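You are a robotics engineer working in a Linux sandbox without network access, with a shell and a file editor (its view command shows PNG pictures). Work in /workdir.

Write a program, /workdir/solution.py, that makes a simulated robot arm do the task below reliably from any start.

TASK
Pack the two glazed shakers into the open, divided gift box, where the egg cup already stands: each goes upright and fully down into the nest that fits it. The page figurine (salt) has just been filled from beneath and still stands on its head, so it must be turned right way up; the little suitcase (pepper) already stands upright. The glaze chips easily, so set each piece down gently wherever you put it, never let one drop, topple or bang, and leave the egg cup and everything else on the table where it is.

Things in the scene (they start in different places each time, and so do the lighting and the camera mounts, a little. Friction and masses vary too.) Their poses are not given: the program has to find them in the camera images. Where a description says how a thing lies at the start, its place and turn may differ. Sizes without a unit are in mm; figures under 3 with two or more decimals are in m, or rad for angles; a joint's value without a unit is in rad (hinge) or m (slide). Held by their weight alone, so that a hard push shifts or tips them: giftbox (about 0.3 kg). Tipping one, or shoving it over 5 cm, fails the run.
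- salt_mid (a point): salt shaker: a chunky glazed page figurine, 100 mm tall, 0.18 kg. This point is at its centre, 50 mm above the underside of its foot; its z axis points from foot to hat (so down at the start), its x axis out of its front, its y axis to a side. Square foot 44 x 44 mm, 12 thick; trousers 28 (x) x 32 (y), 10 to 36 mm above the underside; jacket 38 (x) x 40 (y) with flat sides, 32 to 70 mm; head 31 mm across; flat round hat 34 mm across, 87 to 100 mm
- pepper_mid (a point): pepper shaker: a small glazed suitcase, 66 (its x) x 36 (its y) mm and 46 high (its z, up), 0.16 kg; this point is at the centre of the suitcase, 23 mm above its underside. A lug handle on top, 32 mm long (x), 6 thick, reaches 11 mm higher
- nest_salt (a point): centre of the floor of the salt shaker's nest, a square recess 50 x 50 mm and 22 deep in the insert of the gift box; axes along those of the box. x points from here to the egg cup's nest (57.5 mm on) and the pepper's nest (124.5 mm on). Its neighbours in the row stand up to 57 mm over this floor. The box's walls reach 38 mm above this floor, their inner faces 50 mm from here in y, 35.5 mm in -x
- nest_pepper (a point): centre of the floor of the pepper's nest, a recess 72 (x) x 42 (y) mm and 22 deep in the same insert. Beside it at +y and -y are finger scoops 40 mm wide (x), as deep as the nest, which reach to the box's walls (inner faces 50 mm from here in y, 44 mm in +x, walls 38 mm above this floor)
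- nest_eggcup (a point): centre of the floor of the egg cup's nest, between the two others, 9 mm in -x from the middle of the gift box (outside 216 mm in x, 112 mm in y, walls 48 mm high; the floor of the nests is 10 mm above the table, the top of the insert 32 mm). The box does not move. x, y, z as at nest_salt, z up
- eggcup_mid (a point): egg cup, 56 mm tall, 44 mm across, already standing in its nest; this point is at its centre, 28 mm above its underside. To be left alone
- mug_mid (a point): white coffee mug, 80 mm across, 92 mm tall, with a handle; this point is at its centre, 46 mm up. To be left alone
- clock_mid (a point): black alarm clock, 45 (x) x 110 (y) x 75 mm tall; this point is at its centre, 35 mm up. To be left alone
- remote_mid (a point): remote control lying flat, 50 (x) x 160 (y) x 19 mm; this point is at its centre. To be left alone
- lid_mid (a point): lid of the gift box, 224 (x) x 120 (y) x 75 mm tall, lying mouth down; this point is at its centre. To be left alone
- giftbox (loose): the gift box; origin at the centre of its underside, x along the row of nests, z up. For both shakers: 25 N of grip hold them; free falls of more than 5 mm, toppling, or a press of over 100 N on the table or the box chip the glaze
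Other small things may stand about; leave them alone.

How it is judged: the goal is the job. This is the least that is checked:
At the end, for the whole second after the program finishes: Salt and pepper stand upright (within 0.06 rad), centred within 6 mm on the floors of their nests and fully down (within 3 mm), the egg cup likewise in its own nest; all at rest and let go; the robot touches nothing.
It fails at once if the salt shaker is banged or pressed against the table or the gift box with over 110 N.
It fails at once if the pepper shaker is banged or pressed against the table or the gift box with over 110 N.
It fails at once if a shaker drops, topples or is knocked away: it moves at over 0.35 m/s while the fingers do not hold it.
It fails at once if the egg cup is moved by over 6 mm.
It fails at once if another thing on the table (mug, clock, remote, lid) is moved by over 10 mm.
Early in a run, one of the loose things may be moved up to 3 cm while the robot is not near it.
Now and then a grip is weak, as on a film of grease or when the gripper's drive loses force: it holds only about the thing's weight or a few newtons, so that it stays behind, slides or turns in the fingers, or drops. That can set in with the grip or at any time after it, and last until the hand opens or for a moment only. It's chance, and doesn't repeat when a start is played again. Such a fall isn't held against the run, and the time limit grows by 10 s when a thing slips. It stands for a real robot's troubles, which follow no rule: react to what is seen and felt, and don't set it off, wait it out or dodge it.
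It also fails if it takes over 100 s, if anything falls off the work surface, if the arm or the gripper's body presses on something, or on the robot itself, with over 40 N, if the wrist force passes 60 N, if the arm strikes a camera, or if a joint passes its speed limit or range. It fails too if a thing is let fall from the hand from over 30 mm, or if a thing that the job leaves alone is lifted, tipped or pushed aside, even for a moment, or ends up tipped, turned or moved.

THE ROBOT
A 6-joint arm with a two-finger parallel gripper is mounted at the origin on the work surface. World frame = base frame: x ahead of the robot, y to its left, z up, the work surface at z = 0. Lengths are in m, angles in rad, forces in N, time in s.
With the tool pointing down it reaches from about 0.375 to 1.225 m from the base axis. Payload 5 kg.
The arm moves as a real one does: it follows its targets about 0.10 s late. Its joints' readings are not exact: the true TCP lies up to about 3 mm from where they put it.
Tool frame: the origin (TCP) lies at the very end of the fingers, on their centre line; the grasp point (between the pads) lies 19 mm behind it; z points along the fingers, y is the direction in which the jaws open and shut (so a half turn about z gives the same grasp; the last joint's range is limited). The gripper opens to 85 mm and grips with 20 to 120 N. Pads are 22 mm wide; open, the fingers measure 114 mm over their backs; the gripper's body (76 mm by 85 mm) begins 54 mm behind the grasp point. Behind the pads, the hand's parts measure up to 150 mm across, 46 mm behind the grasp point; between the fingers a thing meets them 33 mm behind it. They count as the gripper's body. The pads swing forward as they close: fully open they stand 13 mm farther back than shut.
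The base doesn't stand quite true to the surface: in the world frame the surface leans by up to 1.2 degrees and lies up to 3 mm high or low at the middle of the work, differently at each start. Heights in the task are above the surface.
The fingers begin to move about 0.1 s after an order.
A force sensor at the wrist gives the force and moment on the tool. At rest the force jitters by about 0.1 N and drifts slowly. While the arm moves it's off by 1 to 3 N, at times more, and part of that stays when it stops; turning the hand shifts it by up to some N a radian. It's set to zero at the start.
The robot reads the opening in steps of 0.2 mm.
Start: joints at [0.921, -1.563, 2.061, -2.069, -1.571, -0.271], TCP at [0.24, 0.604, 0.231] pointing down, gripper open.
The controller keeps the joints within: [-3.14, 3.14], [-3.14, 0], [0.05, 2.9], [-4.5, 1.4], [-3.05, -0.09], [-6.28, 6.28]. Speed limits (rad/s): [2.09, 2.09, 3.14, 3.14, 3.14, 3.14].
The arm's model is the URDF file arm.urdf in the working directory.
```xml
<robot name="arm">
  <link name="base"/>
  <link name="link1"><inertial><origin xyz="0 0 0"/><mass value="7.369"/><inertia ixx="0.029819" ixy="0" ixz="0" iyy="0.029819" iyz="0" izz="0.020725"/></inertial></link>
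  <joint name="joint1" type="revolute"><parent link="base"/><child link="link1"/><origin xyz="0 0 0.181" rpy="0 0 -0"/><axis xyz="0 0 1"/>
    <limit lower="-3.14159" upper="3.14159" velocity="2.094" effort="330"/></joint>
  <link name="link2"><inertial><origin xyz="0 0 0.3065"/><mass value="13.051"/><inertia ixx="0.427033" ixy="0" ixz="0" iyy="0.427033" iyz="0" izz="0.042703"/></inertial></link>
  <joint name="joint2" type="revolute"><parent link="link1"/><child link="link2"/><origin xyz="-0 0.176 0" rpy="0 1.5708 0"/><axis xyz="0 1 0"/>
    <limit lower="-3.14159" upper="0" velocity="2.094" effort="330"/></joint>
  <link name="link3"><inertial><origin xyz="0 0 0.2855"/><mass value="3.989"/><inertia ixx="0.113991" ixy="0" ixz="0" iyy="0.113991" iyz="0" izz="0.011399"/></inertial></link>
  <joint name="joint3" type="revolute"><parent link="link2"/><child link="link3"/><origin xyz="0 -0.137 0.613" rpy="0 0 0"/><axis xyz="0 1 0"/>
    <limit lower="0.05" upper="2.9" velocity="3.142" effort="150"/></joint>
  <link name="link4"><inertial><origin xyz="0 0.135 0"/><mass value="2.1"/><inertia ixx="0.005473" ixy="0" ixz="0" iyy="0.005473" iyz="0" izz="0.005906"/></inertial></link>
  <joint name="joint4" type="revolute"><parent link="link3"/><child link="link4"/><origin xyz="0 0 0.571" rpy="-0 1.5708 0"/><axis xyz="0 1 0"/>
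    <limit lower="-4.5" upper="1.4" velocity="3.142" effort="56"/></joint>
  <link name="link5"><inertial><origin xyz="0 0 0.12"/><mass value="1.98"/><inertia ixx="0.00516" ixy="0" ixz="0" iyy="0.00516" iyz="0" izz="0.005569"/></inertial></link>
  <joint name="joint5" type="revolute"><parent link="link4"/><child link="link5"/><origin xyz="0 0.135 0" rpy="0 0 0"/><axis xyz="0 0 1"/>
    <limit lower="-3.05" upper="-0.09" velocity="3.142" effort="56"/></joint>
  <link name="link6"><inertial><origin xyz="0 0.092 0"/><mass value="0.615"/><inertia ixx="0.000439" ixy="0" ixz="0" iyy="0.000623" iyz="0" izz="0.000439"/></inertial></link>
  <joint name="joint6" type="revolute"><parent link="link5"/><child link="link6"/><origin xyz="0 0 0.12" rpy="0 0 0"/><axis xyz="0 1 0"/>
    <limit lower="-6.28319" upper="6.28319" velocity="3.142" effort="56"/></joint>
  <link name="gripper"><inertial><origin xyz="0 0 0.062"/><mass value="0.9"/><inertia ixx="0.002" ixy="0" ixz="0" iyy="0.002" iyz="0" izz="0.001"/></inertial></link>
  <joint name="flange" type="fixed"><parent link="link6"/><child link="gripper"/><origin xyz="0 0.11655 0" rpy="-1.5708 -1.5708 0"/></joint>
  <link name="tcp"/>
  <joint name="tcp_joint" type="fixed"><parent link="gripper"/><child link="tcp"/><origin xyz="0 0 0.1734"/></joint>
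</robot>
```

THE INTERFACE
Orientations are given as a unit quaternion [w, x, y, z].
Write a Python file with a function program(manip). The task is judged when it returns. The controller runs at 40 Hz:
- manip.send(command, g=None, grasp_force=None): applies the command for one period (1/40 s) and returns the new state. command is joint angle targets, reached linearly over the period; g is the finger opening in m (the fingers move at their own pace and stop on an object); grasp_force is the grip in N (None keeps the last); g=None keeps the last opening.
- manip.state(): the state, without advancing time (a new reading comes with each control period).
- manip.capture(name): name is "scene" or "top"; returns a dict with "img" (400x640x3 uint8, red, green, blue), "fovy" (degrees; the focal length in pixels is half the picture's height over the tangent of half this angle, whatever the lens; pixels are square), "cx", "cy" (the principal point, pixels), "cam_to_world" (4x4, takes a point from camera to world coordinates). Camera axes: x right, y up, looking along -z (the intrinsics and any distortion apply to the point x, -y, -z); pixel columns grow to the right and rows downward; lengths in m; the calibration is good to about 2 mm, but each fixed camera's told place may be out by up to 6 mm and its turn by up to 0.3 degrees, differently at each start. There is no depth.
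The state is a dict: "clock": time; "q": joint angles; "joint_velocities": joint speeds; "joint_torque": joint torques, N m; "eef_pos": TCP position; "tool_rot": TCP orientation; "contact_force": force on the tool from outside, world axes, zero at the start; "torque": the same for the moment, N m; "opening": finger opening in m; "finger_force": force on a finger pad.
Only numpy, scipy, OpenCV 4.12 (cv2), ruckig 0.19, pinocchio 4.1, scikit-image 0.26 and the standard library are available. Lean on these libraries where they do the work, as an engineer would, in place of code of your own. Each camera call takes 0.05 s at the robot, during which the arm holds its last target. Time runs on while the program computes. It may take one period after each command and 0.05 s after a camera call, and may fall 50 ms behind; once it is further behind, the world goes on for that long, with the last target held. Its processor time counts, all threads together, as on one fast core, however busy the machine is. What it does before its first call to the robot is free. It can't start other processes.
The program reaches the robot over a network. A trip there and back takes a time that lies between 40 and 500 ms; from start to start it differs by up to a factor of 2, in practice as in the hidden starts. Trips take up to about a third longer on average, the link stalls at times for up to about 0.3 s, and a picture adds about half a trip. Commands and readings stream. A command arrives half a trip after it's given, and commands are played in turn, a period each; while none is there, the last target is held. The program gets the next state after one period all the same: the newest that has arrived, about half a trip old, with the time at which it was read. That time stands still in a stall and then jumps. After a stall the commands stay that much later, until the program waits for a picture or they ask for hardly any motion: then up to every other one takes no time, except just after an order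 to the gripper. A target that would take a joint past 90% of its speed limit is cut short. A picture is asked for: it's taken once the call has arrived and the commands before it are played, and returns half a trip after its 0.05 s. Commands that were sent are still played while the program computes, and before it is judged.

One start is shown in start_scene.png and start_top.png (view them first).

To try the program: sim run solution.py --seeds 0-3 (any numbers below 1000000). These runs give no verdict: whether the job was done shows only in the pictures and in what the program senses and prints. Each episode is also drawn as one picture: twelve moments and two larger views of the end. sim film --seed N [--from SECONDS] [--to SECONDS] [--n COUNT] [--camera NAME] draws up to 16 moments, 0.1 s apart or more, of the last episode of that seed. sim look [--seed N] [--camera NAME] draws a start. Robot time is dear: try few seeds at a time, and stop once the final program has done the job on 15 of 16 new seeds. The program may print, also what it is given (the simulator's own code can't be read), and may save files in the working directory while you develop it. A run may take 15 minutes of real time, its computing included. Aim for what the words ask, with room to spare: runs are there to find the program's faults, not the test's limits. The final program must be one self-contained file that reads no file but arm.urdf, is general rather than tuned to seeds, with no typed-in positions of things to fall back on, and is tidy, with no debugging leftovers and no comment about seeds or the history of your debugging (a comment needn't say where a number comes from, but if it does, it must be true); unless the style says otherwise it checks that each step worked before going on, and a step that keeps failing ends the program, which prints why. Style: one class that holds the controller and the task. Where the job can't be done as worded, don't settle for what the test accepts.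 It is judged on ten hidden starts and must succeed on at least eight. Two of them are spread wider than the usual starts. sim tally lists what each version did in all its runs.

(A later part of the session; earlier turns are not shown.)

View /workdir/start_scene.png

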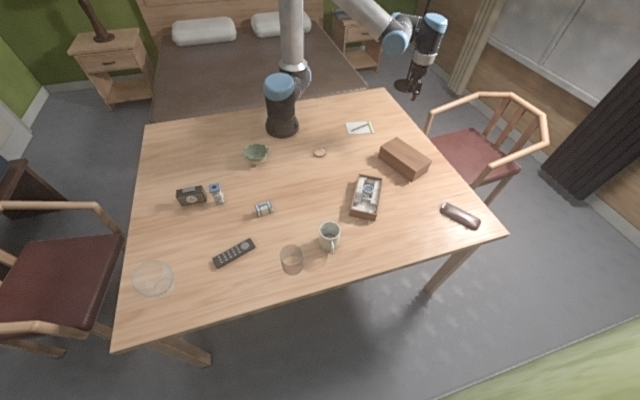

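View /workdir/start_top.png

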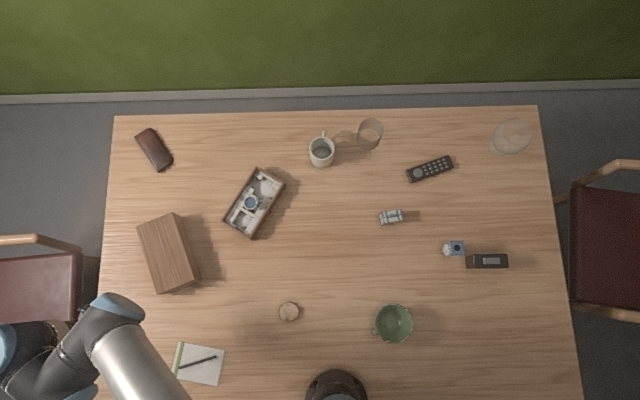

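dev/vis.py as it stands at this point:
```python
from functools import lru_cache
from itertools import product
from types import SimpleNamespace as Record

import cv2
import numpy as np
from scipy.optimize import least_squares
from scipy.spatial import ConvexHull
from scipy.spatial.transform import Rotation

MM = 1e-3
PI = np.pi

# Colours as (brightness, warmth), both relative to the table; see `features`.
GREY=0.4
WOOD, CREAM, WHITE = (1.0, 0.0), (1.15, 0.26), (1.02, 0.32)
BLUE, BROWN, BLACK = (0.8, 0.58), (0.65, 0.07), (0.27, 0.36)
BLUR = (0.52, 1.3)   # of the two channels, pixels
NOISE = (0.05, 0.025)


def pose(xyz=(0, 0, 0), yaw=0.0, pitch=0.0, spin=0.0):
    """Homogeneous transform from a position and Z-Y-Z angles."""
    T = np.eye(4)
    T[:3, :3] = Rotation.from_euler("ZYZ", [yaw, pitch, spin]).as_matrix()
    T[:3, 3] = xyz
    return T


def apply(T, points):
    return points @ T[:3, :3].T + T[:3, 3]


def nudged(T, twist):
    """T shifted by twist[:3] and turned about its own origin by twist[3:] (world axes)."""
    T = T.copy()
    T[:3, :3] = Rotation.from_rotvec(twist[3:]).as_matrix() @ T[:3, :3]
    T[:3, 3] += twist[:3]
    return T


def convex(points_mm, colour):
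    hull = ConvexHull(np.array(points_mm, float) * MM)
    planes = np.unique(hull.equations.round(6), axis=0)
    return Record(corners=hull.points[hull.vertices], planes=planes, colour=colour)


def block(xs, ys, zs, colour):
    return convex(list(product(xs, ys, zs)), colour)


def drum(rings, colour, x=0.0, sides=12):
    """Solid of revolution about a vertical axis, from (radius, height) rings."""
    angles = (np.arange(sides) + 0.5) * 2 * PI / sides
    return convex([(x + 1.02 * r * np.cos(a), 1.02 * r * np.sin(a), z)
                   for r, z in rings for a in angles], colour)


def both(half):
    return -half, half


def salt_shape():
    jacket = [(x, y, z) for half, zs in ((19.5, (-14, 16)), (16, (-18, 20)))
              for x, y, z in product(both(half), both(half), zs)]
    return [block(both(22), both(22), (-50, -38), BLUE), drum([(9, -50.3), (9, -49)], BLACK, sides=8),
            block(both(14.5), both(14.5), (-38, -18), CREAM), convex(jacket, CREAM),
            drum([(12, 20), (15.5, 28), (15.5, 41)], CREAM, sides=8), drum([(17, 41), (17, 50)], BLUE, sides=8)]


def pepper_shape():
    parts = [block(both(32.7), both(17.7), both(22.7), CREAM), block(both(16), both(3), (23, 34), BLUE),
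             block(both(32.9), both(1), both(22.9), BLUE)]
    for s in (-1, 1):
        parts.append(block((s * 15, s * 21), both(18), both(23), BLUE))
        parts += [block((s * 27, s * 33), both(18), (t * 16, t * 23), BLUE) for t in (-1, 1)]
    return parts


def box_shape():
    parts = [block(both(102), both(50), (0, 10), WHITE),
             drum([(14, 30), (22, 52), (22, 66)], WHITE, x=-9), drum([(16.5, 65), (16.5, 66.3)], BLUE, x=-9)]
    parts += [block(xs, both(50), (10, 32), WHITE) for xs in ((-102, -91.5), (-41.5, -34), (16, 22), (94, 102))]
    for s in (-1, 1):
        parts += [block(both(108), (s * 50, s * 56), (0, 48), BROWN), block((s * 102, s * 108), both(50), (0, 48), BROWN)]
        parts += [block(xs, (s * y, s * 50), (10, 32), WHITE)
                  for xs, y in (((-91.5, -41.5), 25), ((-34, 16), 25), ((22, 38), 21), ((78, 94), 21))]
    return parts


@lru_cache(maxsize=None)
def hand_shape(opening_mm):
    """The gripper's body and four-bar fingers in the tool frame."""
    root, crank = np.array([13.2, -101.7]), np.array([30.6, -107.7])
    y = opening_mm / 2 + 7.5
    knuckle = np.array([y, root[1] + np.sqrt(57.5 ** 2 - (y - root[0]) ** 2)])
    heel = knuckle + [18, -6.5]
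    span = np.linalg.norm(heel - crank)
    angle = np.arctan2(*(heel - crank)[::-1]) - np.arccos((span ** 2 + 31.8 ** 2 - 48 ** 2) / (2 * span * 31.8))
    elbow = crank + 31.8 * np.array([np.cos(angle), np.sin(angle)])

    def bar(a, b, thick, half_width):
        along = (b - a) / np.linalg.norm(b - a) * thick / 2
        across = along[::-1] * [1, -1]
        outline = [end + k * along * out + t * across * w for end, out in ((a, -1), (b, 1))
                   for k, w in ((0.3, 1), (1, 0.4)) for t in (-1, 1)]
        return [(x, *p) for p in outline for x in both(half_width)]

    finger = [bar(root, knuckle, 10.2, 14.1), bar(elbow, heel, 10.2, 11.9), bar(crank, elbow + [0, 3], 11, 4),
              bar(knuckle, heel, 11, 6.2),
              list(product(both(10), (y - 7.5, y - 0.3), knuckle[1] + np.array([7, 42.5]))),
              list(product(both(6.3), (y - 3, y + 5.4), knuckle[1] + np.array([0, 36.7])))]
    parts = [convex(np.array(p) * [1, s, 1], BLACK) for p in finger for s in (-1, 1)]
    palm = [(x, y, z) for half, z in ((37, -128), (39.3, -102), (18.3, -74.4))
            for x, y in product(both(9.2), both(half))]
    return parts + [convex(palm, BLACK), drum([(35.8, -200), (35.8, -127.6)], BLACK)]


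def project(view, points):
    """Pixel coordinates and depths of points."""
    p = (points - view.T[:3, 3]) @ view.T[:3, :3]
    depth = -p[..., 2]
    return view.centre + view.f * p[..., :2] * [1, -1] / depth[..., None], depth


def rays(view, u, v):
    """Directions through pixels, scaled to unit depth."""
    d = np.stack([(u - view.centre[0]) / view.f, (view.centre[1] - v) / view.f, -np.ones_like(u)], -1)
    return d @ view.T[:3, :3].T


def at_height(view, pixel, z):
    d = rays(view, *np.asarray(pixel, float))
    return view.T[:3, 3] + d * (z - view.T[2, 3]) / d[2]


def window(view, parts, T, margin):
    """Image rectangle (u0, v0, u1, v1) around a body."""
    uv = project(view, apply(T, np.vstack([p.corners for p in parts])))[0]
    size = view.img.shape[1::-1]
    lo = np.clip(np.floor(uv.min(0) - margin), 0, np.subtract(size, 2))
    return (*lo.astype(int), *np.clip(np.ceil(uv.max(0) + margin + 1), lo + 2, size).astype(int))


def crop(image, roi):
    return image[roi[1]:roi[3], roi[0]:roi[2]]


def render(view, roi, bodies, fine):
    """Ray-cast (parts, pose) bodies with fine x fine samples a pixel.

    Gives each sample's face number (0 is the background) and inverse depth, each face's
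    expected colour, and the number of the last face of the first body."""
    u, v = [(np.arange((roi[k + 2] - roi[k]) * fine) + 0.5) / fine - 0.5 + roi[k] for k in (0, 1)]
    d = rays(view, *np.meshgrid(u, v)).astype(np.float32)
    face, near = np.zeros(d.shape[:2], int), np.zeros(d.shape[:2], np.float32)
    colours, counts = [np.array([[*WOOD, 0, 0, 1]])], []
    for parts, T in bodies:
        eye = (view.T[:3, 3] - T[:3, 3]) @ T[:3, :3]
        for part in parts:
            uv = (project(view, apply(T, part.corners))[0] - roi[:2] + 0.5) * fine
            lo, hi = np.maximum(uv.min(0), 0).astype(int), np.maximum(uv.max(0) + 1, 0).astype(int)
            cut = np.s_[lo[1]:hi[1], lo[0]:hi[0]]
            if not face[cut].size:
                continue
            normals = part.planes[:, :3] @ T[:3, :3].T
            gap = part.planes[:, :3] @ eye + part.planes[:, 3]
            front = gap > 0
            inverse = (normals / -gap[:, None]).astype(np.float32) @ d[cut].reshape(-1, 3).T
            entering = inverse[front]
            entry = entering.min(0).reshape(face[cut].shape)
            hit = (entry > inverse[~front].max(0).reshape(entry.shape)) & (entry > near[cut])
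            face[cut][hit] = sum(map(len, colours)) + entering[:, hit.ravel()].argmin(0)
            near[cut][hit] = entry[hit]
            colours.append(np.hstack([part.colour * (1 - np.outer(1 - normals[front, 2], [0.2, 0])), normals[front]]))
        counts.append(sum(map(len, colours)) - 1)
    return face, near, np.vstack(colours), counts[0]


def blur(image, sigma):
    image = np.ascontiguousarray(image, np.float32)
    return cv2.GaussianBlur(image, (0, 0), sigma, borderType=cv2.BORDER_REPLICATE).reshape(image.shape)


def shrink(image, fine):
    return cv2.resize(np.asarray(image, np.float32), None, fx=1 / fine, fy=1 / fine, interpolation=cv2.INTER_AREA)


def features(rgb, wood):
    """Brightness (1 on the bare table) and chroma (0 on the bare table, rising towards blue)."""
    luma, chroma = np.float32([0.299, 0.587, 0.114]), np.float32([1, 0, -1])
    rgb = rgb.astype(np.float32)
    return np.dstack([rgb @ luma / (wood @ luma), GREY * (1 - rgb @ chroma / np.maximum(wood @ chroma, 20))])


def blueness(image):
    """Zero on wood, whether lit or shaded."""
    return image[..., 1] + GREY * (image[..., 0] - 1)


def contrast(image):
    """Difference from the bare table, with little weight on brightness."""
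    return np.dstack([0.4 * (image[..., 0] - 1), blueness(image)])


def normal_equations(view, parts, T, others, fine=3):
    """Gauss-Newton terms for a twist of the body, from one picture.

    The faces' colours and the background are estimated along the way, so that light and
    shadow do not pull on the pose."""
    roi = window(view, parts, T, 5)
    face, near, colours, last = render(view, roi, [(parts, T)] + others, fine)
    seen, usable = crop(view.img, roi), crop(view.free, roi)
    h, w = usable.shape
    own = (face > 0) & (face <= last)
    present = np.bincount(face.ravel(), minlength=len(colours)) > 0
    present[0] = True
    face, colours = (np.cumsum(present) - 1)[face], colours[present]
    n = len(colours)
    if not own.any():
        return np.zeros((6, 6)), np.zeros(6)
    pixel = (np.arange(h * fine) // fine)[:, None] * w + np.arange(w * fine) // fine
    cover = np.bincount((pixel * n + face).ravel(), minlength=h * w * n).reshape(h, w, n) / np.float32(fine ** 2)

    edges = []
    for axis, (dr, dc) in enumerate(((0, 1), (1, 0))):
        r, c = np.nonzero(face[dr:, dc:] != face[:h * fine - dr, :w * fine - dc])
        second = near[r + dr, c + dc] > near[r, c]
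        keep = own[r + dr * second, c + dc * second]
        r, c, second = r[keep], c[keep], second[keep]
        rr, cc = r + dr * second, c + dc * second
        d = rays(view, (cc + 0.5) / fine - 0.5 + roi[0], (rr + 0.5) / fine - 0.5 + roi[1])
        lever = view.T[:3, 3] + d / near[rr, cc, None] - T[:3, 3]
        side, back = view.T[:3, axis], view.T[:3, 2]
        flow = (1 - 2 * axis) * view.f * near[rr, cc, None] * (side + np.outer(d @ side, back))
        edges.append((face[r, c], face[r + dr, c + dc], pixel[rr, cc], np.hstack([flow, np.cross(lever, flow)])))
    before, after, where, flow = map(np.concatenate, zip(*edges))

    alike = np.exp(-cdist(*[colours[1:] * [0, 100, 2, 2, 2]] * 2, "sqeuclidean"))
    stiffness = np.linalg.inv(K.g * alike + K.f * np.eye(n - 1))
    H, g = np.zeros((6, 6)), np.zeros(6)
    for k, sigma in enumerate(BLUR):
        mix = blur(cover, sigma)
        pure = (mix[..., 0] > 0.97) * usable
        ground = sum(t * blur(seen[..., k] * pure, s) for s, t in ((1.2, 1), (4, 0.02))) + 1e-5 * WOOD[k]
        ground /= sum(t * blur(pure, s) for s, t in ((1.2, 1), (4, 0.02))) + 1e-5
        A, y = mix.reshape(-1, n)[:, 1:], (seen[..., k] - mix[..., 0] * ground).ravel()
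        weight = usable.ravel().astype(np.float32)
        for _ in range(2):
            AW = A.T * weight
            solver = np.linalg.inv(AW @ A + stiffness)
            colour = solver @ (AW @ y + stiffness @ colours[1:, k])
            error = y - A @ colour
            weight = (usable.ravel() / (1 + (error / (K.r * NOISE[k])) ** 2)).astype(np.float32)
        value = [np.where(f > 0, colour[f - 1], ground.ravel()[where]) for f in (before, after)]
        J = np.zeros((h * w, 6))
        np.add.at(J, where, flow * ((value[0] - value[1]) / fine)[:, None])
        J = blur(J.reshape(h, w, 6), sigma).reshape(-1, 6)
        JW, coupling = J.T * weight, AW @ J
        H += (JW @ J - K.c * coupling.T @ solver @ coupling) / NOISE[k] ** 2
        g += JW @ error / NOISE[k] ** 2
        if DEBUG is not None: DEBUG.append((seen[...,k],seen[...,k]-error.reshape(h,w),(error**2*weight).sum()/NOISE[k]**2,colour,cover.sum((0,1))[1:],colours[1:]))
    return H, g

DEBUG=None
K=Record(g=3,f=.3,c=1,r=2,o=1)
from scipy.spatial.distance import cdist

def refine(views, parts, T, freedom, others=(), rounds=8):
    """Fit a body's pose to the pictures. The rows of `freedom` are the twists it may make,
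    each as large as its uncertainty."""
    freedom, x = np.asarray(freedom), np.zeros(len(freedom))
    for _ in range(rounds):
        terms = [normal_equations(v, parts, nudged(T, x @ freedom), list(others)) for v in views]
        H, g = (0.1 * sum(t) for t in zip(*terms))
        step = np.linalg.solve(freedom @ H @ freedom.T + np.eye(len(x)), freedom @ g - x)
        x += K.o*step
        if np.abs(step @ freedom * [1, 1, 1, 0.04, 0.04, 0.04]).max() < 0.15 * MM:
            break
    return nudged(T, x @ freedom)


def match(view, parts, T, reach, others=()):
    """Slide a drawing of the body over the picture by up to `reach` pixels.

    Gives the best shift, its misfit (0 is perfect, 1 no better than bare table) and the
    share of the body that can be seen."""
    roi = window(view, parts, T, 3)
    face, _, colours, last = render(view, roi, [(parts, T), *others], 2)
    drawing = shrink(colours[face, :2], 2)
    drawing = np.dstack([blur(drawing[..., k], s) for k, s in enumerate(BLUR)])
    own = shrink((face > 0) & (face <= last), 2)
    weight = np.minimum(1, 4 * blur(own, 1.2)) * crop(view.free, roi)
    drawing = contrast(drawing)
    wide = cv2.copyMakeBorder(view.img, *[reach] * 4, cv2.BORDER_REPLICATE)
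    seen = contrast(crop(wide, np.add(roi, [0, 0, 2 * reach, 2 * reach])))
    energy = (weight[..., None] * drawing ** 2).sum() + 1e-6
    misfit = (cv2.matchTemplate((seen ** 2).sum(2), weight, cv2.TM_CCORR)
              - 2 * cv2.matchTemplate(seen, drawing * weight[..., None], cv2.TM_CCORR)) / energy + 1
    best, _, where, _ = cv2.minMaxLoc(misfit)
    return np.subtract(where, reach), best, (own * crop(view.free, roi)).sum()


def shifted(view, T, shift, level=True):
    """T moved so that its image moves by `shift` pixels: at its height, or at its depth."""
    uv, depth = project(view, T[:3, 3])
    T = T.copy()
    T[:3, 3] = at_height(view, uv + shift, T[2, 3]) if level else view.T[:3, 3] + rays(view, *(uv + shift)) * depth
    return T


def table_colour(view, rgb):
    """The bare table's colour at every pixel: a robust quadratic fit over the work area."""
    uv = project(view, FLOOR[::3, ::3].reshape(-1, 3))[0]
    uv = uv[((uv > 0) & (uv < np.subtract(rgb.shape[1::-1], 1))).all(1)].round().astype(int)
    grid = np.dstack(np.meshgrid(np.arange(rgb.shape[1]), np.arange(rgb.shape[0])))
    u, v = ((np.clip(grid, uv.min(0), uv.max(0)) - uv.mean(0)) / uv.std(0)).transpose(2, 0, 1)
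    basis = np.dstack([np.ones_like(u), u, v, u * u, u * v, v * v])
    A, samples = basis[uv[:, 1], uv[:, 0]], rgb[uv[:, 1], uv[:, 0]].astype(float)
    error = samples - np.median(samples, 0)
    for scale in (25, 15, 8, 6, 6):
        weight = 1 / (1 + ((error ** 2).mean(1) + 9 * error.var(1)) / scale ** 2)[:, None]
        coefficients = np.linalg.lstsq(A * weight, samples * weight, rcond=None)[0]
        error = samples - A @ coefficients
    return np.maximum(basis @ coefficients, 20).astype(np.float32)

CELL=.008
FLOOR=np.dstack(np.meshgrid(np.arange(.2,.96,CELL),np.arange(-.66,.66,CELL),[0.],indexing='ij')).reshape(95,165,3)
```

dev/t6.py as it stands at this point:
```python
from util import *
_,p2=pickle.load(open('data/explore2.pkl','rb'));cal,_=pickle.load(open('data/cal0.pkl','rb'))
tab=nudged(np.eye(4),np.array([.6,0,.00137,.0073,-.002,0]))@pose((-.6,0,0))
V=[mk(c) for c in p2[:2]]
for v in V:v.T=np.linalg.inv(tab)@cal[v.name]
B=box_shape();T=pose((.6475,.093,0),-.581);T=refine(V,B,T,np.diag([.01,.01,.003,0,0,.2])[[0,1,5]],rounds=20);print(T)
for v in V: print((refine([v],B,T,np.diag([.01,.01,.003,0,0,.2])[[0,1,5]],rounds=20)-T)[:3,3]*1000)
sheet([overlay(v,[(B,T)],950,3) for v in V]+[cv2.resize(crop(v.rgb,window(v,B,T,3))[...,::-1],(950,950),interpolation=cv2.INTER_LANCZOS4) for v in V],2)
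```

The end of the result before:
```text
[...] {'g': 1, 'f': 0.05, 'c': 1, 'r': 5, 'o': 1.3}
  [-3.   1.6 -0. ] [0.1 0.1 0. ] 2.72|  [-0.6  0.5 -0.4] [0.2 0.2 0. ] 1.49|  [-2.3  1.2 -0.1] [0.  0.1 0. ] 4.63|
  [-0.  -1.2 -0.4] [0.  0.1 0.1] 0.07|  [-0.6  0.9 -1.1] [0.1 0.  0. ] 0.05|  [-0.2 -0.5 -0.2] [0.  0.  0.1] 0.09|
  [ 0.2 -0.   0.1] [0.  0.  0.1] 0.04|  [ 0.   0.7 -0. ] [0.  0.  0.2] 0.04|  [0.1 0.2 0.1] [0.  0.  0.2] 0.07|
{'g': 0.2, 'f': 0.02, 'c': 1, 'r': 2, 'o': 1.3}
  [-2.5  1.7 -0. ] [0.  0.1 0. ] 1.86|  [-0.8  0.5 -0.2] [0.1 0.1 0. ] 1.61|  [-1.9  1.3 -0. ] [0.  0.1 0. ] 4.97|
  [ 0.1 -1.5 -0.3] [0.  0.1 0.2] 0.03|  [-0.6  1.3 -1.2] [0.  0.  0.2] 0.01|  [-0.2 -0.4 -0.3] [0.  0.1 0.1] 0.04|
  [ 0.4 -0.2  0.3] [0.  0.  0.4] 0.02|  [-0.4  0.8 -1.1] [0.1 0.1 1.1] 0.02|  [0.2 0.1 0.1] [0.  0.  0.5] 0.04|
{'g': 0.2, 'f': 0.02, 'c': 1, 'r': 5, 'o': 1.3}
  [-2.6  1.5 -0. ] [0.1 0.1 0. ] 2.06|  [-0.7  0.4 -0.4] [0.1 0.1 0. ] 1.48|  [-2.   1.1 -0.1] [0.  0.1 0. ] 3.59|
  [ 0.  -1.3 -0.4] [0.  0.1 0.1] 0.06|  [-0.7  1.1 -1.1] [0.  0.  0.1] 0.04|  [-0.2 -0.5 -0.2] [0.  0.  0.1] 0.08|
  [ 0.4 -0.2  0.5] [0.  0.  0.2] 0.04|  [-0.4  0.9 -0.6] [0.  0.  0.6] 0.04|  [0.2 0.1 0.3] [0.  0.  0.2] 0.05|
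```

```bash
cd /workdir; cat > solution.py <<'E'
"""Pack the salt and pepper shakers into the gift box.

The cameras are first calibrated against the robot's own hand, and the table's plane is found
by matching its grain between them. Poses come from fitting drawn models to the pictures.
A shaker is turned a quarter turn at a time: picked with the hand leaning one way and set
down with it leaning the other. So the salt is laid on its side and then stood in its nest.
Every grip is checked by feel and by eye, and every set-down ends on a light touch.

Poses are 4x4 matrices in the table's frame. A hand pose is (x, y, z, yaw, lean): the jaws'
axis is always level, and the hand leans about it.
"""
from functools import lru_cache
from itertools import product
from types import SimpleNamespace as Record

import cv2
import numpy as np
import pinocchio as pin
from ruckig import InputParameter, Ruckig, Trajectory
from scipy.optimize import least_squares
from scipy.spatial import ConvexHull
from scipy.spatial.distance import cdist
from scipy.spatial.transform import Rotation
from skimage.feature import peak_local_max

PI, MM, DT = np.pi, 1e-3, 1 / 40

# The task
NEST = {"salt": (-66.5 * MM, 0, 10 * MM), "pepper": (58 * MM, 0, 10 * MM)}   # in the box's frame
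NEST_DEPTH = 22 * MM
HALF_HEIGHT = {"salt": 50 * MM, "pepper": 23 * MM}
LYING = {"salt": PI / 2 + 0.045, "pepper": PI / 2}   # the salt's foot is wider than its jacket

# Motion
GRIP_FORCE = 28.0
FREE_LIMITS = (0.7, 2.2, 2.0, 5.0)    # m/s, m/s^2, rad/s, rad/s^2
CARRY_LIMITS = (0.35, 1.2, 1.6, 3.5)
NEAR_LIMITS = (0.18, 0.8, 1.0, 3.0)
LEAD = 1.1 * MM       # how far a target may run ahead of the arm where a touch is possible
TOUCH_FORCE = 4.5
CALIBRATION_POSES = ((0.62, 0.22, 0.18, 0.2 - PI, 0.9), (0.62, -0.22, 0.18, -0.2 - PI, 0.9))

# Vision. Colours are (brightness, chroma), see `features`.
GREY = 0.4
WOOD, CREAM, WHITE = (1.0, 0.0), (1.15, 0.26), (1.02, 0.32)
BLUE, BROWN, BLACK = (0.8, 0.56), (0.7, 0.07), (0.27, 0.36)
BLUR = (0.52, 1.3)    # pixels, in the two channels
NOISE = (0.05, 0.025)
MAX_MISFIT = 0.4
ON_TABLE = np.diag([0.01, 0.01, 0, 0, 0, 0.2])[[0, 1, 5]]
ANYHOW = np.diag([0.01, 0.01, 0.005, 0.15, 0.15, 0.2])

# The map of the work area
CELL = 5 * MM
FLOOR = np.stack(np.meshgrid(np.arange(0.15, 1.0, CELL), np.arange(-0.7, 0.7, CELL), 0.0, indexing="ij"), -1)[:, :, 0]


# ---------------------------------------------------------------- geometry

def pose(xyz=(0, 0, 0), yaw=0.0, pitch=0.0, spin=0.0):
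    """Transform from a position and Z-Y-Z angles."""
    T = np.eye(4)
    T[:3, :3] = pin.rpy.rpyToMatrix(0.0, float(pitch), float(yaw)) @ pin.rpy.rpyToMatrix(0.0, 0.0, float(spin))
    T[:3, 3] = xyz
    return T


def hand_pose(p):
    return pose(p[:3], p[3], PI + p[4])


def raised(p, height):
    return np.add(p, [0, 0, height, 0, 0])


def apply(T, points):
    return np.asarray(points) @ T[:3, :3].T + T[:3, 3]


def nudged(T, twist):
    """T shifted by twist[:3] and turned about its own origin by twist[3:]."""
    T = T.copy()
    T[:3, :3] = Rotation.from_rotvec(twist[3:]).as_matrix() @ T[:3, :3]
    T[:3, 3] += twist[:3]
    return T


def difference(A, B):
    """Distance and angle between two poses."""
    return np.linalg.norm(A[:3, 3] - B[:3, 3]), np.linalg.norm(pin.log3(A[:3, :3].T @ B[:3, :3]))


def wrap(angle):
    return (angle + PI) % (2 * PI) - PI


def heading(T):
    return np.arctan2(T[1, 0], T[0, 0])


def cells(points):
    """Map indices under the points."""
    index = np.rint((points[..., :2] - FLOOR[0, 0, :2]) / CELL).astype(int)
    return tuple(np.clip(index[..., k], 0, FLOOR.shape[k] - 1) for k in (0, 1))


def grown(image, radius):
    return cv2.dilate(image, cv2.getStructuringElement(cv2.MORPH_ELLIPSE, (2 * radius + 1,) * 2))


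# ---------------------------------------------------------------- models (sizes in mm)

def both(half):
    return -half, half


def convex(points, colour):
    hull = ConvexHull(np.array(points, float) * MM)
    return Record(corners=hull.points[hull.vertices], planes=np.unique(hull.equations.round(6), axis=0), colour=colour)


def block(xs, ys, zs, colour):
    return convex(list(product(xs, ys, zs)), colour)


def drum(rings, colour, x=0.0, sides=12):
    """A round part about a vertical axis, from (radius, height) rings."""
    angles = (np.arange(sides) + 0.5) * 2 * PI / sides
    return convex([(x + 1.02 * r * np.cos(a), 1.02 * r * np.sin(a), z) for r, z in rings for a in angles], colour)


def shape(parts):
    """A body made of convex parts, with points that fill it for clearance checks."""
    fill = np.vstack([(p.corners[:, None] * t + p.corners * (1 - t)).reshape(-1, 3)
                      for p in parts for t in (0.25, 0.5)])
    corners = np.vstack([p.corners for p in parts])
    fill = fill[np.unique(np.rint(fill / (8 * MM)), axis=0, return_index=True)[1]]
    return Record(parts=parts, corners=corners, points=np.vstack([corners, fill]))


def salt_shape():
    jacket = [p for half, zs in ((19.5, (-14, 16)), (16, (-18, 20))) for p in product(both(half), both(half), zs)]
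    return shape([block(both(22), both(22), (-50, -38), BLUE), drum([(9, -50.2), (9, -49)], BLACK, sides=8),
                  block(both(14.5), both(14.5), (-38, -18), CREAM), convex(jacket, CREAM),
                  drum([(12, 20), (15.5, 28), (15.5, 41)], CREAM, sides=8),
                  drum([(17, 41), (17, 50)], BLUE, sides=8)])


def pepper_shape():
    parts = [block(both(32.7), both(17.7), both(22.7), CREAM), block(both(16), both(3), (23, 34), BLUE),
             block(both(32.9), both(1), both(22.9), BLUE)]
    for s in (-1, 1):
        parts.append(block((s * 15, s * 21), both(18), both(23), BLUE))
        parts += [block((s * 27, s * 33), both(18), (t * 16, t * 23), BLUE) for t in (-1, 1)]
    return shape(parts)


def box_shape():
    """The gift box with its insert and the egg cup."""
    parts = [block(both(102), both(50), (0, 10), WHITE),
             drum([(14, 30), (22, 52), (22, 66)], WHITE, x=-9), drum([(16.5, 65), (16.5, 66.3)], BLUE, x=-9)]
    parts += [block(xs, both(50), (10, 32), WHITE) for xs in ((-102, -91.5), (-41.5, -34), (16, 22), (94, 102))]
    for s in (-1, 1):
        parts += [block(both(108), (s * 50, s * 56), (0, 48), BROWN),
                  block((s * 102, s * 108), both(50), (0, 48), BROWN)]
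        parts += [block(xs, (s * y, s * 50), (10, 32), WHITE)
                  for xs, y in (((-91.5, -41.5), 25), ((-34, 16), 25), ((22, 38), 21), ((78, 94), 21))]
    return shape(parts)


@lru_cache(maxsize=None)
def hand_shape(opening):
    """The gripper's palm and four-bar fingers, in the tool frame."""
    root, crank = np.array([13.2, -101.7]), np.array([30.6, -107.7])
    y = opening / 2 + 7.5
    knuckle = np.array([y, root[1] + np.sqrt(57.5 ** 2 - (y - root[0]) ** 2)])
    heel = knuckle + [18, -6.5]
    span = np.linalg.norm(heel - crank)
    angle = np.arctan2(*(heel - crank)[::-1]) - np.arccos((span ** 2 + 31.8 ** 2 - 48 ** 2) / (2 * span * 31.8))
    elbow = crank + 31.8 * np.array([np.cos(angle), np.sin(angle)])

    def bar(a, b, thickness, half_width):
        along = (b - a) / np.linalg.norm(b - a) * thickness / 2
        across = along[::-1] * [1, -1]
        outline = [end + out * k * along + side * w * across for end, out in ((a, -1), (b, 1))
                   for k, w in ((0.3, 1), (1, 0.4)) for side in (-1, 1)]
        return [(x, *p) for p in outline for x in both(half_width)]

    finger = [bar(root, knuckle, 10.2, 14.1), bar(elbow, heel, 10.2, 11.9),
              bar(crank, elbow + [0, 3], 11, 4), bar(knuckle, heel, 11, 6.2),
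              list(product(both(10), (y - 7.5, y - 0.3), knuckle[1] + np.array([7, 42.5]))),
              list(product(both(6.3), (y - 3, y + 5.4), knuckle[1] + np.array([0, 36.7])))]
    palm = [(x, w, z) for half, z in ((37, -128), (39.3, -102), (18.3, -74.4))
            for x, w in product(both(9.2), both(half))]
    return shape([convex(np.array(p) * [1, s, 1], BLACK) for p in finger for s in (-1, 1)] + [convex(palm, BLACK)])


SHAPES = {"salt": salt_shape(), "pepper": pepper_shape(), "box": box_shape()}
HAND_BASE = shape([drum([(35.8, -200), (35.8, -127.6)], BLACK)])


def hand_bodies(opening, T):
    return [(hand_shape(round(opening / MM)), T), (HAND_BASE, T)]


# ---------------------------------------------------------------- pictures

def project(view, points):
    """Pixel coordinates and depths of points."""
    p = (points - view.T[:3, 3]) @ view.T[:3, :3]
    depth = -p[..., 2]
    return view.centre + view.f * p[..., :2] * [1, -1] / depth[..., None], depth


def rays(view, u, v):
    """Directions through pixels, scaled to unit depth."""
    d = np.stack([(u - view.centre[0]) / view.f, (view.centre[1] - v) / view.f, -np.ones_like(u)], -1)
    return d @ view.T[:3, :3].T


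def at_height(view, pixel, z):
    d = rays(view, *np.asarray(pixel, float))
    return view.T[:3, 3] + d * (z - view.T[2, 3]) / d[2]


def sample(view, image, points):
    """The image's values where a grid of points is seen."""
    return cv2.remap(image, project(view, points)[0].astype(np.float32), None, cv2.INTER_LINEAR)


def window(view, body, T, margin):
    """The image rectangle (u0, v0, u1, v1) around a body."""
    uv, size = project(view, apply(T, body.corners))[0], view.img.shape[1::-1]
    lo = np.clip(np.floor(uv.min(0) - margin), 0, np.subtract(size, 2))
    return (*lo.astype(int), *np.clip(np.ceil(uv.max(0) + margin + 1), lo + 2, size).astype(int))


def crop(image, roi):
    return image[roi[1]:roi[3], roi[0]:roi[2]]


def blur(image, sigma):
    image = np.ascontiguousarray(image, np.float32)
    return cv2.GaussianBlur(image, (0, 0), sigma, borderType=cv2.BORDER_REPLICATE).reshape(image.shape)


def halve(image):
    return cv2.resize(np.asarray(image, np.float32), None, fx=0.5, fy=0.5, interpolation=cv2.INTER_AREA)


def table_colour(view, rgb):
    """The bare table's colour at every pixel: a robust quadratic fit over the work area."""
    uv = project(view, FLOOR[10:-10:5, 8:-8:5].reshape(-1, 3))[0]
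    uv = uv[((uv > 0) & (uv < np.subtract(rgb.shape[1::-1], 1))).all(1)].round().astype(int)
    grid = np.dstack(np.meshgrid(np.arange(rgb.shape[1]), np.arange(rgb.shape[0])))
    u, v = ((np.clip(grid, uv.min(0), uv.max(0)) - uv.mean(0)) / uv.std(0)).transpose(2, 0, 1)
    basis = np.dstack([np.ones_like(u), u, v, u * u, u * v, v * v])
    A, colours = basis[uv[:, 1], uv[:, 0]], rgb[uv[:, 1], uv[:, 0]].astype(float)
    error = colours - np.median(colours, 0)
    for scale in (25, 15, 8, 6, 6):
        weight = 1 / (1 + ((error ** 2).mean(1) + 9 * error.var(1)) / scale ** 2)[:, None]
        coefficients = np.linalg.lstsq(A * weight, colours * weight, rcond=None)[0]
        error = colours - A @ coefficients
    return np.maximum(basis @ coefficients, 20).astype(np.float32)


def features(rgb, wood):
    """Brightness (1 on the bare table) and chroma (0 on the bare table, GREY on grey)."""
    luma, chroma = np.float32([0.299, 0.587, 0.114]), np.float32([1, 0, -1])
    rgb = rgb.astype(np.float32)
    return np.dstack([rgb @ luma / (wood @ luma), GREY * (1 - rgb @ chroma / np.maximum(wood @ chroma, 20))])


def blueness(image):
    """Zero on the table, whether lit or shaded."""
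    return image[..., 1] + GREY * (image[..., 0] - 1)


def render(view, roi, bodies, fine):
    """Ray-cast (shape, pose) bodies with fine x fine samples to a pixel.

    Returns each sample's face number (0 is the background) and inverse depth, each face's
    expected colour and normal, and which samples show the first body."""
    u, v = [(np.arange((roi[k + 2] - roi[k]) * fine) + 0.5) / fine - 0.5 + roi[k] for k in (0, 1)]
    d = rays(view, *np.meshgrid(u, v)).astype(np.float32)
    face, near = np.zeros(d.shape[:2], int), np.zeros(d.shape[:2], np.float32)
    faces, ends = [np.array([[*WOOD, 0, 0, 1]])], []
    for body, T in bodies:
        eye = (view.T[:3, 3] - T[:3, 3]) @ T[:3, :3]
        for part in body.parts:
            uv = (project(view, apply(T, part.corners))[0] - roi[:2] + 0.5) * fine
            lo, hi = np.maximum(uv.min(0), 0).astype(int), np.maximum(uv.max(0) + 1, 0).astype(int)
            cut = np.s_[lo[1]:hi[1], lo[0]:hi[0]]
            if not face[cut].size:
                continue
            normals = part.planes[:, :3] @ T[:3, :3].T
            gap = part.planes[:, :3] @ eye + part.planes[:, 3] + 1e-9
            front = gap > 0
            inverse = (normals / -gap[:, None]).astype(np.float32) @ d[cut].reshape(-1, 3).T
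            entering = inverse[front]
            entry = entering.min(0).reshape(face[cut].shape)
            hit = (entry > inverse[~front].max(0).reshape(entry.shape)) & (entry > near[cut])
            face[cut][hit] = sum(map(len, faces)) + entering[:, hit.ravel()].argmin(0)
            near[cut][hit] = entry[hit]
            shaded = part.colour * (1 - np.outer(1 - normals[front, 2], [0.2, 0]))
            faces.append(np.hstack([shaded, normals[front]]))
        ends.append(sum(map(len, faces)))
    return face, near, np.vstack(faces), (face > 0) & (face < ends[0])


def visible_share(view, body, T, others):
    """How much of a body is hidden neither by the others nor by the arm."""
    roi = window(view, body, T, 1)
    whole = render(view, roi, [(body, T)], 1)[3].sum()
    return (render(view, roi, [(body, T), *others], 1)[3] * crop(view.free, roi)).sum() / max(whole, 1)


def match(view, body, T, reach, others=()):
    """Slide a drawing of the body, lit and shaded, over the picture by up to `reach` pixels.

    Returns the least misfit (0 is perfect, 1 is no better than bare table) and its shift."""
    roi = window(view, body, T, 3)
    face, _, faces, own = render(view, roi, [(body, T), *others], 2)
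    drawing = halve(faces[face, :2])
    drawing = np.dstack([blur(drawing[..., k], sigma) for k, sigma in enumerate(BLUR)])
    weight = np.minimum(1, 4 * blur(halve(own), 1.2)) * crop(view.free, roi)
    u, v = (np.clip(np.arange(roi[k] - reach, roi[k + 2] + reach), 0, view.img.shape[1 - k] - 1) for k in (0, 1))
    seen, drawing = (np.dstack([0.4 * im[..., 0], blueness(im)]) for im in (view.img[np.ix_(v, u)], drawing))
    power = cv2.matchTemplate((seen ** 2).sum(2), weight, cv2.TM_CCORR)
    overlap = cv2.matchTemplate(seen, drawing * weight[..., None], cv2.TM_CCORR)
    energy = (weight[..., None] * drawing ** 2).sum() + 1e-6
    gain = np.clip(overlap / energy, 0.6, 1.15)
    signal = (weight[..., None] * (drawing - np.float32([0.4, 0])) ** 2).sum() + 1e-6
    misfit, _, where, _ = cv2.minMaxLoc((power / gain ** 2 - 2 * overlap / gain + energy + 1e-6) / signal)
    return misfit, np.subtract(where, reach)


def edge_motion(view, roi, T, face, near, own, fine):
    """The body's drawn edges: the faces on either side, the sample, and its motion per twist."""
    edges = []
    for axis, (dr, dc) in enumerate(((0, 1), (1, 0))):
        r, c = np.nonzero(face[dr:, dc:] != face[:face.shape[0] - dr, :face.shape[1] - dc])
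        second = near[r + dr, c + dc] > near[r, c]
        rr, cc = r + dr * second, c + dc * second
        r, c, rr, cc = (a[own[rr, cc]] for a in (r, c, rr, cc))
        d = rays(view, (cc + 0.5) / fine - 0.5 + roi[0], (rr + 0.5) / fine - 0.5 + roi[1])
        lever = view.T[:3, 3] + d / near[rr, cc, None] - T[:3, 3]
        side, back = view.T[:3, axis], view.T[:3, 2]
        flow = (1 - 2 * axis) * view.f * near[rr, cc, None] * (side + np.outer(d @ side, back))
        edges.append((face[r, c], face[r + dr, c + dc], rr, cc, np.hstack([flow, np.cross(lever, flow)])))
    return map(np.concatenate, zip(*edges))


def normal_equations(view, body, T, others, fine=3):
    """Gauss-Newton terms for a twist of the body, from one picture.

    The faces' colours and the background are estimated along the way, so that light and
    shadow have little pull on the pose."""
    H, g = np.zeros((6, 6)), np.zeros(6)
    roi = window(view, body, T, 5)
    face, near, faces, own = render(view, roi, [(body, T), *others], fine)
    if not own.any():
        return H, g
    seen, backdrop, usable = crop(view.img, roi), crop(view.backdrop, roi), crop(view.free, roi)
    present = np.bincount(face.ravel(), minlength=len(faces)) > 0
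    present[0] = True
    face, faces = (np.cumsum(present) - 1)[face], faces[present][1:]
    (h, w), n = usable.shape, len(faces) + 1
    pixel = (np.arange(h * fine) // fine)[:, None] * w + np.arange(w * fine) // fine
    cover = np.bincount((pixel * n + face).ravel(), minlength=h * w * n).reshape(h, w, n).astype(np.float32) / fine ** 2
    before, after, r, c, flow = edge_motion(view, roi, T, face, near, own, fine)
    where = pixel[r, c]
    alike = np.exp(-cdist(*[faces * [0, 100, 2, 2, 2]] * 2, "sqeuclidean"))
    stiffness = np.linalg.inv(alike + 0.05 * np.eye(n - 1))

    for k, sigma in enumerate(BLUR):
        mix = blur(cover, sigma)
        bare = (mix[..., 0] > 0.97) * usable
        change, count = (blur(a, 1.2) + 0.02 * blur(a, 4) for a in ((seen - backdrop)[..., k] * bare, bare))
        ground = backdrop[..., k] + change / (count + 1e-5)
        A, y = mix.reshape(-1, n)[:, 1:], (seen[..., k] - mix[..., 0] * ground).ravel()
        weight = usable.ravel()
        for _ in range(2):
            AW = A.T * weight
            solver = np.linalg.inv(AW @ A + stiffness)
            colour = (solver @ (AW @ y + stiffness @ faces[:, k])).astype(np.float32)
            error = y - A @ colour
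            weight = usable.ravel() / (1 + (error / (2.5 * NOISE[k])) ** 2)
        first, second = (np.where(f > 0, colour[f - 1], ground.ravel()[where]) for f in (before, after))
        J = np.stack([np.bincount(where, f * (first - second) / fine, h * w) for f in flow.T], -1)
        J = blur(J.reshape(h, w, 6), sigma).reshape(-1, 6)
        JW, coupling = J.T * weight, AW @ J
        H += (JW @ J - coupling.T @ solver @ coupling) / NOISE[k] ** 2
        g += JW @ error / NOISE[k] ** 2
    return H, g


def refine(views, body, T, freedom, others=(), rounds=8):
    """Fit a body's pose to the pictures. The rows of `freedom` are the twists that it may
    make, each as large as its uncertainty."""
    x = np.zeros(len(freedom))
    for _ in range(rounds if views else 0):
        terms = [normal_equations(view, body, nudged(T, x @ freedom), others) for view in views]
        H, g = (0.1 * sum(t) for t in zip(*terms))   # neighbouring pixels are far from independent
        step = np.linalg.solve(freedom @ H @ freedom.T + np.eye(len(x)), freedom @ g - x)
        x += 1.25 * step
        if np.abs(step @ freedom * [1, 1, 1, 0.05, 0.05, 0.05]).max() < 0.15 * MM:
            break
    return nudged(T, x @ freedom)


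def slid(view, T, shift):
    """T moved at its own height so that its image moves by `shift` pixels."""
    T = T.copy()
    T[:3, 3] = at_height(view, project(view, T[:3, 3])[0] + shift, T[2, 3])
    return T


def table_plane(views):
    """The table's pose: the plane on which both cameras see the same grain."""
    grid = FLOOR[20:-15, 20:-20:2]
    middle = grid.mean((0, 1))
    basis = np.dstack([np.ones(grid.shape[:2]), grid[..., :2] - middle[:2]])
    things = [(np.abs(blueness(v.img)) > 0.06) | (v.img[..., 0] < 0.55) for v in views]
    bare = sum(sample(v, grown(t.astype(np.float32), 4), grid) for v, t in zip(views, things)) == 0
    shades = [v.img[..., 0].copy() for v in views]

    def residual(x):
        points = grid + (basis @ x)[..., None] * [0, 0, 1]
        gap = sample(views[0], shades[0], points) - sample(views[1], shades[1], points)
        return (blur(gap, 0.9) - blur(gap, 3))[bare] / 0.008

    steps = np.diag([1 * MM, 0.004, 0.004])
    fit = least_squares(residual, np.zeros(3), loss="cauchy", x_scale=np.diag(steps), max_nfev=12, xtol=1e-2,
                        jac=lambda x: np.array([(residual(x + s) - residual(x - s)) / (2 * s.sum()) for s in steps]).T)
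    height, slope_x, slope_y = fit.x
    return nudged(pose(middle), [0, 0, height, slope_y, -slope_x, 0]) @ pose(-middle)


def clutter_heights(views, known):
    """Height map of all that stands on the table, apart from the known bodies: the space
    that both cameras see as filled."""
    filled, explained = [], []
    for view, other in (views, views[::-1]):
        size = view.img.shape[1::-1]
        corners = FLOOR[[0, 0, -1, -1], [0, -1, -1, 0]]
        warp = cv2.getPerspectiveTransform(*(project(v, corners)[0].astype(np.float32) for v in (other, view)))
        parallax = blur(cv2.warpPerspective(other.img[..., 0], warp, size) - view.img[..., 0], 1)
        colour = view.rgb / view.wood
        mask = (blueness(view.img) > 0.08) | (colour[..., 0] - colour[..., 1] > 0.055) | (view.img[..., 0] < 0.45)
        own = np.zeros(size[::-1], np.uint8)
        for body, T in known:
            roi = window(view, body, T, 1)
            crop(own, roi)[render(view, roi, [(body, T)], 1)[3]] = 1
        mask = (mask | ((parallax > 0.11) & (view.img[..., 0] < 0.9))).astype(np.uint8)
        mask = cv2.morphologyEx(mask, cv2.MORPH_OPEN, np.ones((2, 2)))
        filled.append(cv2.morphologyEx(mask, cv2.MORPH_CLOSE, np.ones((5, 5))))
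        explained.append(grown(own, 3))
    heights = np.zeros(FLOOR.shape[:2], np.float32)
    for z in np.arange(0.005, 0.13, 0.01):
        a, b = (sample(v, np.dstack([f, e]), FLOOR + [0, 0, z]) for v, f, e in zip(views, filled, explained))
        inside = (a[..., 0] & b[..., 0] & ~(a[..., 1] & b[..., 1]) & 1).astype(np.uint8)
        heights[cv2.morphologyEx(inside, cv2.MORPH_OPEN, np.ones((3, 3))) > 0] = z + 0.005
    return heights


def body_heights(bodies):
    """Height map of known bodies, drawn from far above."""
    far = 100.0
    view = Record(T=pose(FLOOR[0, 0] + [0, 0, far], PI / 2), f=far / CELL, centre=np.zeros(2),
                  img=np.empty(FLOOR.shape[:2]))
    heights = np.zeros(FLOOR.shape[:2], np.float32)
    for body, T in bodies:
        roi = window(view, body, T, 1)
        near = render(view, roi, [(body, T)], 1)[1]
        np.maximum(crop(heights, roi), far - 1 / np.maximum(near, 1 / far), out=crop(heights, roi))
    return heights


def resting(body, T, heights=None):
    """T raised or lowered until the body touches the table, or a height map."""
    points = apply(T, body.points)
    ground = 0 if heights is None else heights[cells(points)]
    return nudged(T, [0, 0, (ground - points[:, 2]).max(), 0, 0, 0])


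# ---------------------------------------------------------------- the controller and the task

class Packer:
    def __init__(self, manip):
        cv2.setNumThreads(1)
        self.manip = manip
        self.model = pin.buildModelFromUrdf("arm.urdf")
        self.data = self.model.createData()
        self.tcp = self.model.getFrameId("tcp")
        for opening in (*range(34, 70), 85):
            hand_shape(opening)

        self.table = np.eye(4)      # the table's frame in the base frame
        self.cameras = {}           # lens, pose and table colour of each camera
        self.where = {}             # last known poses of the box and the shakers
        self.packed = set()
        self.clutter = np.zeros(FLOOR.shape[:2], np.float32)
        self.heights = [self.clutter] * 3
        self.grip = None            # the grip on the shaker in the hand

        self.state = manip.state()
        self.q = np.array(self.state["q"])
        self.jaws = self.state["opening"]
        start = self.fk(self.q)
        self.at = np.array([*start[:3, 3], np.arctan2(-start[0, 1], start[1, 1]), 0.0])
        self.home = self.at.copy()

    def say(self, text):
        print(f"{self.state['clock']:5.1f} s  {text}")

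    # ------------------------------------------------------------ kinematics

    def fk(self, q):
        pin.framesForwardKinematics(self.model, self.data, q)
        return np.linalg.solve(self.table, self.data.oMf[self.tcp].homogeneous)

    def ik(self, p, q=None):
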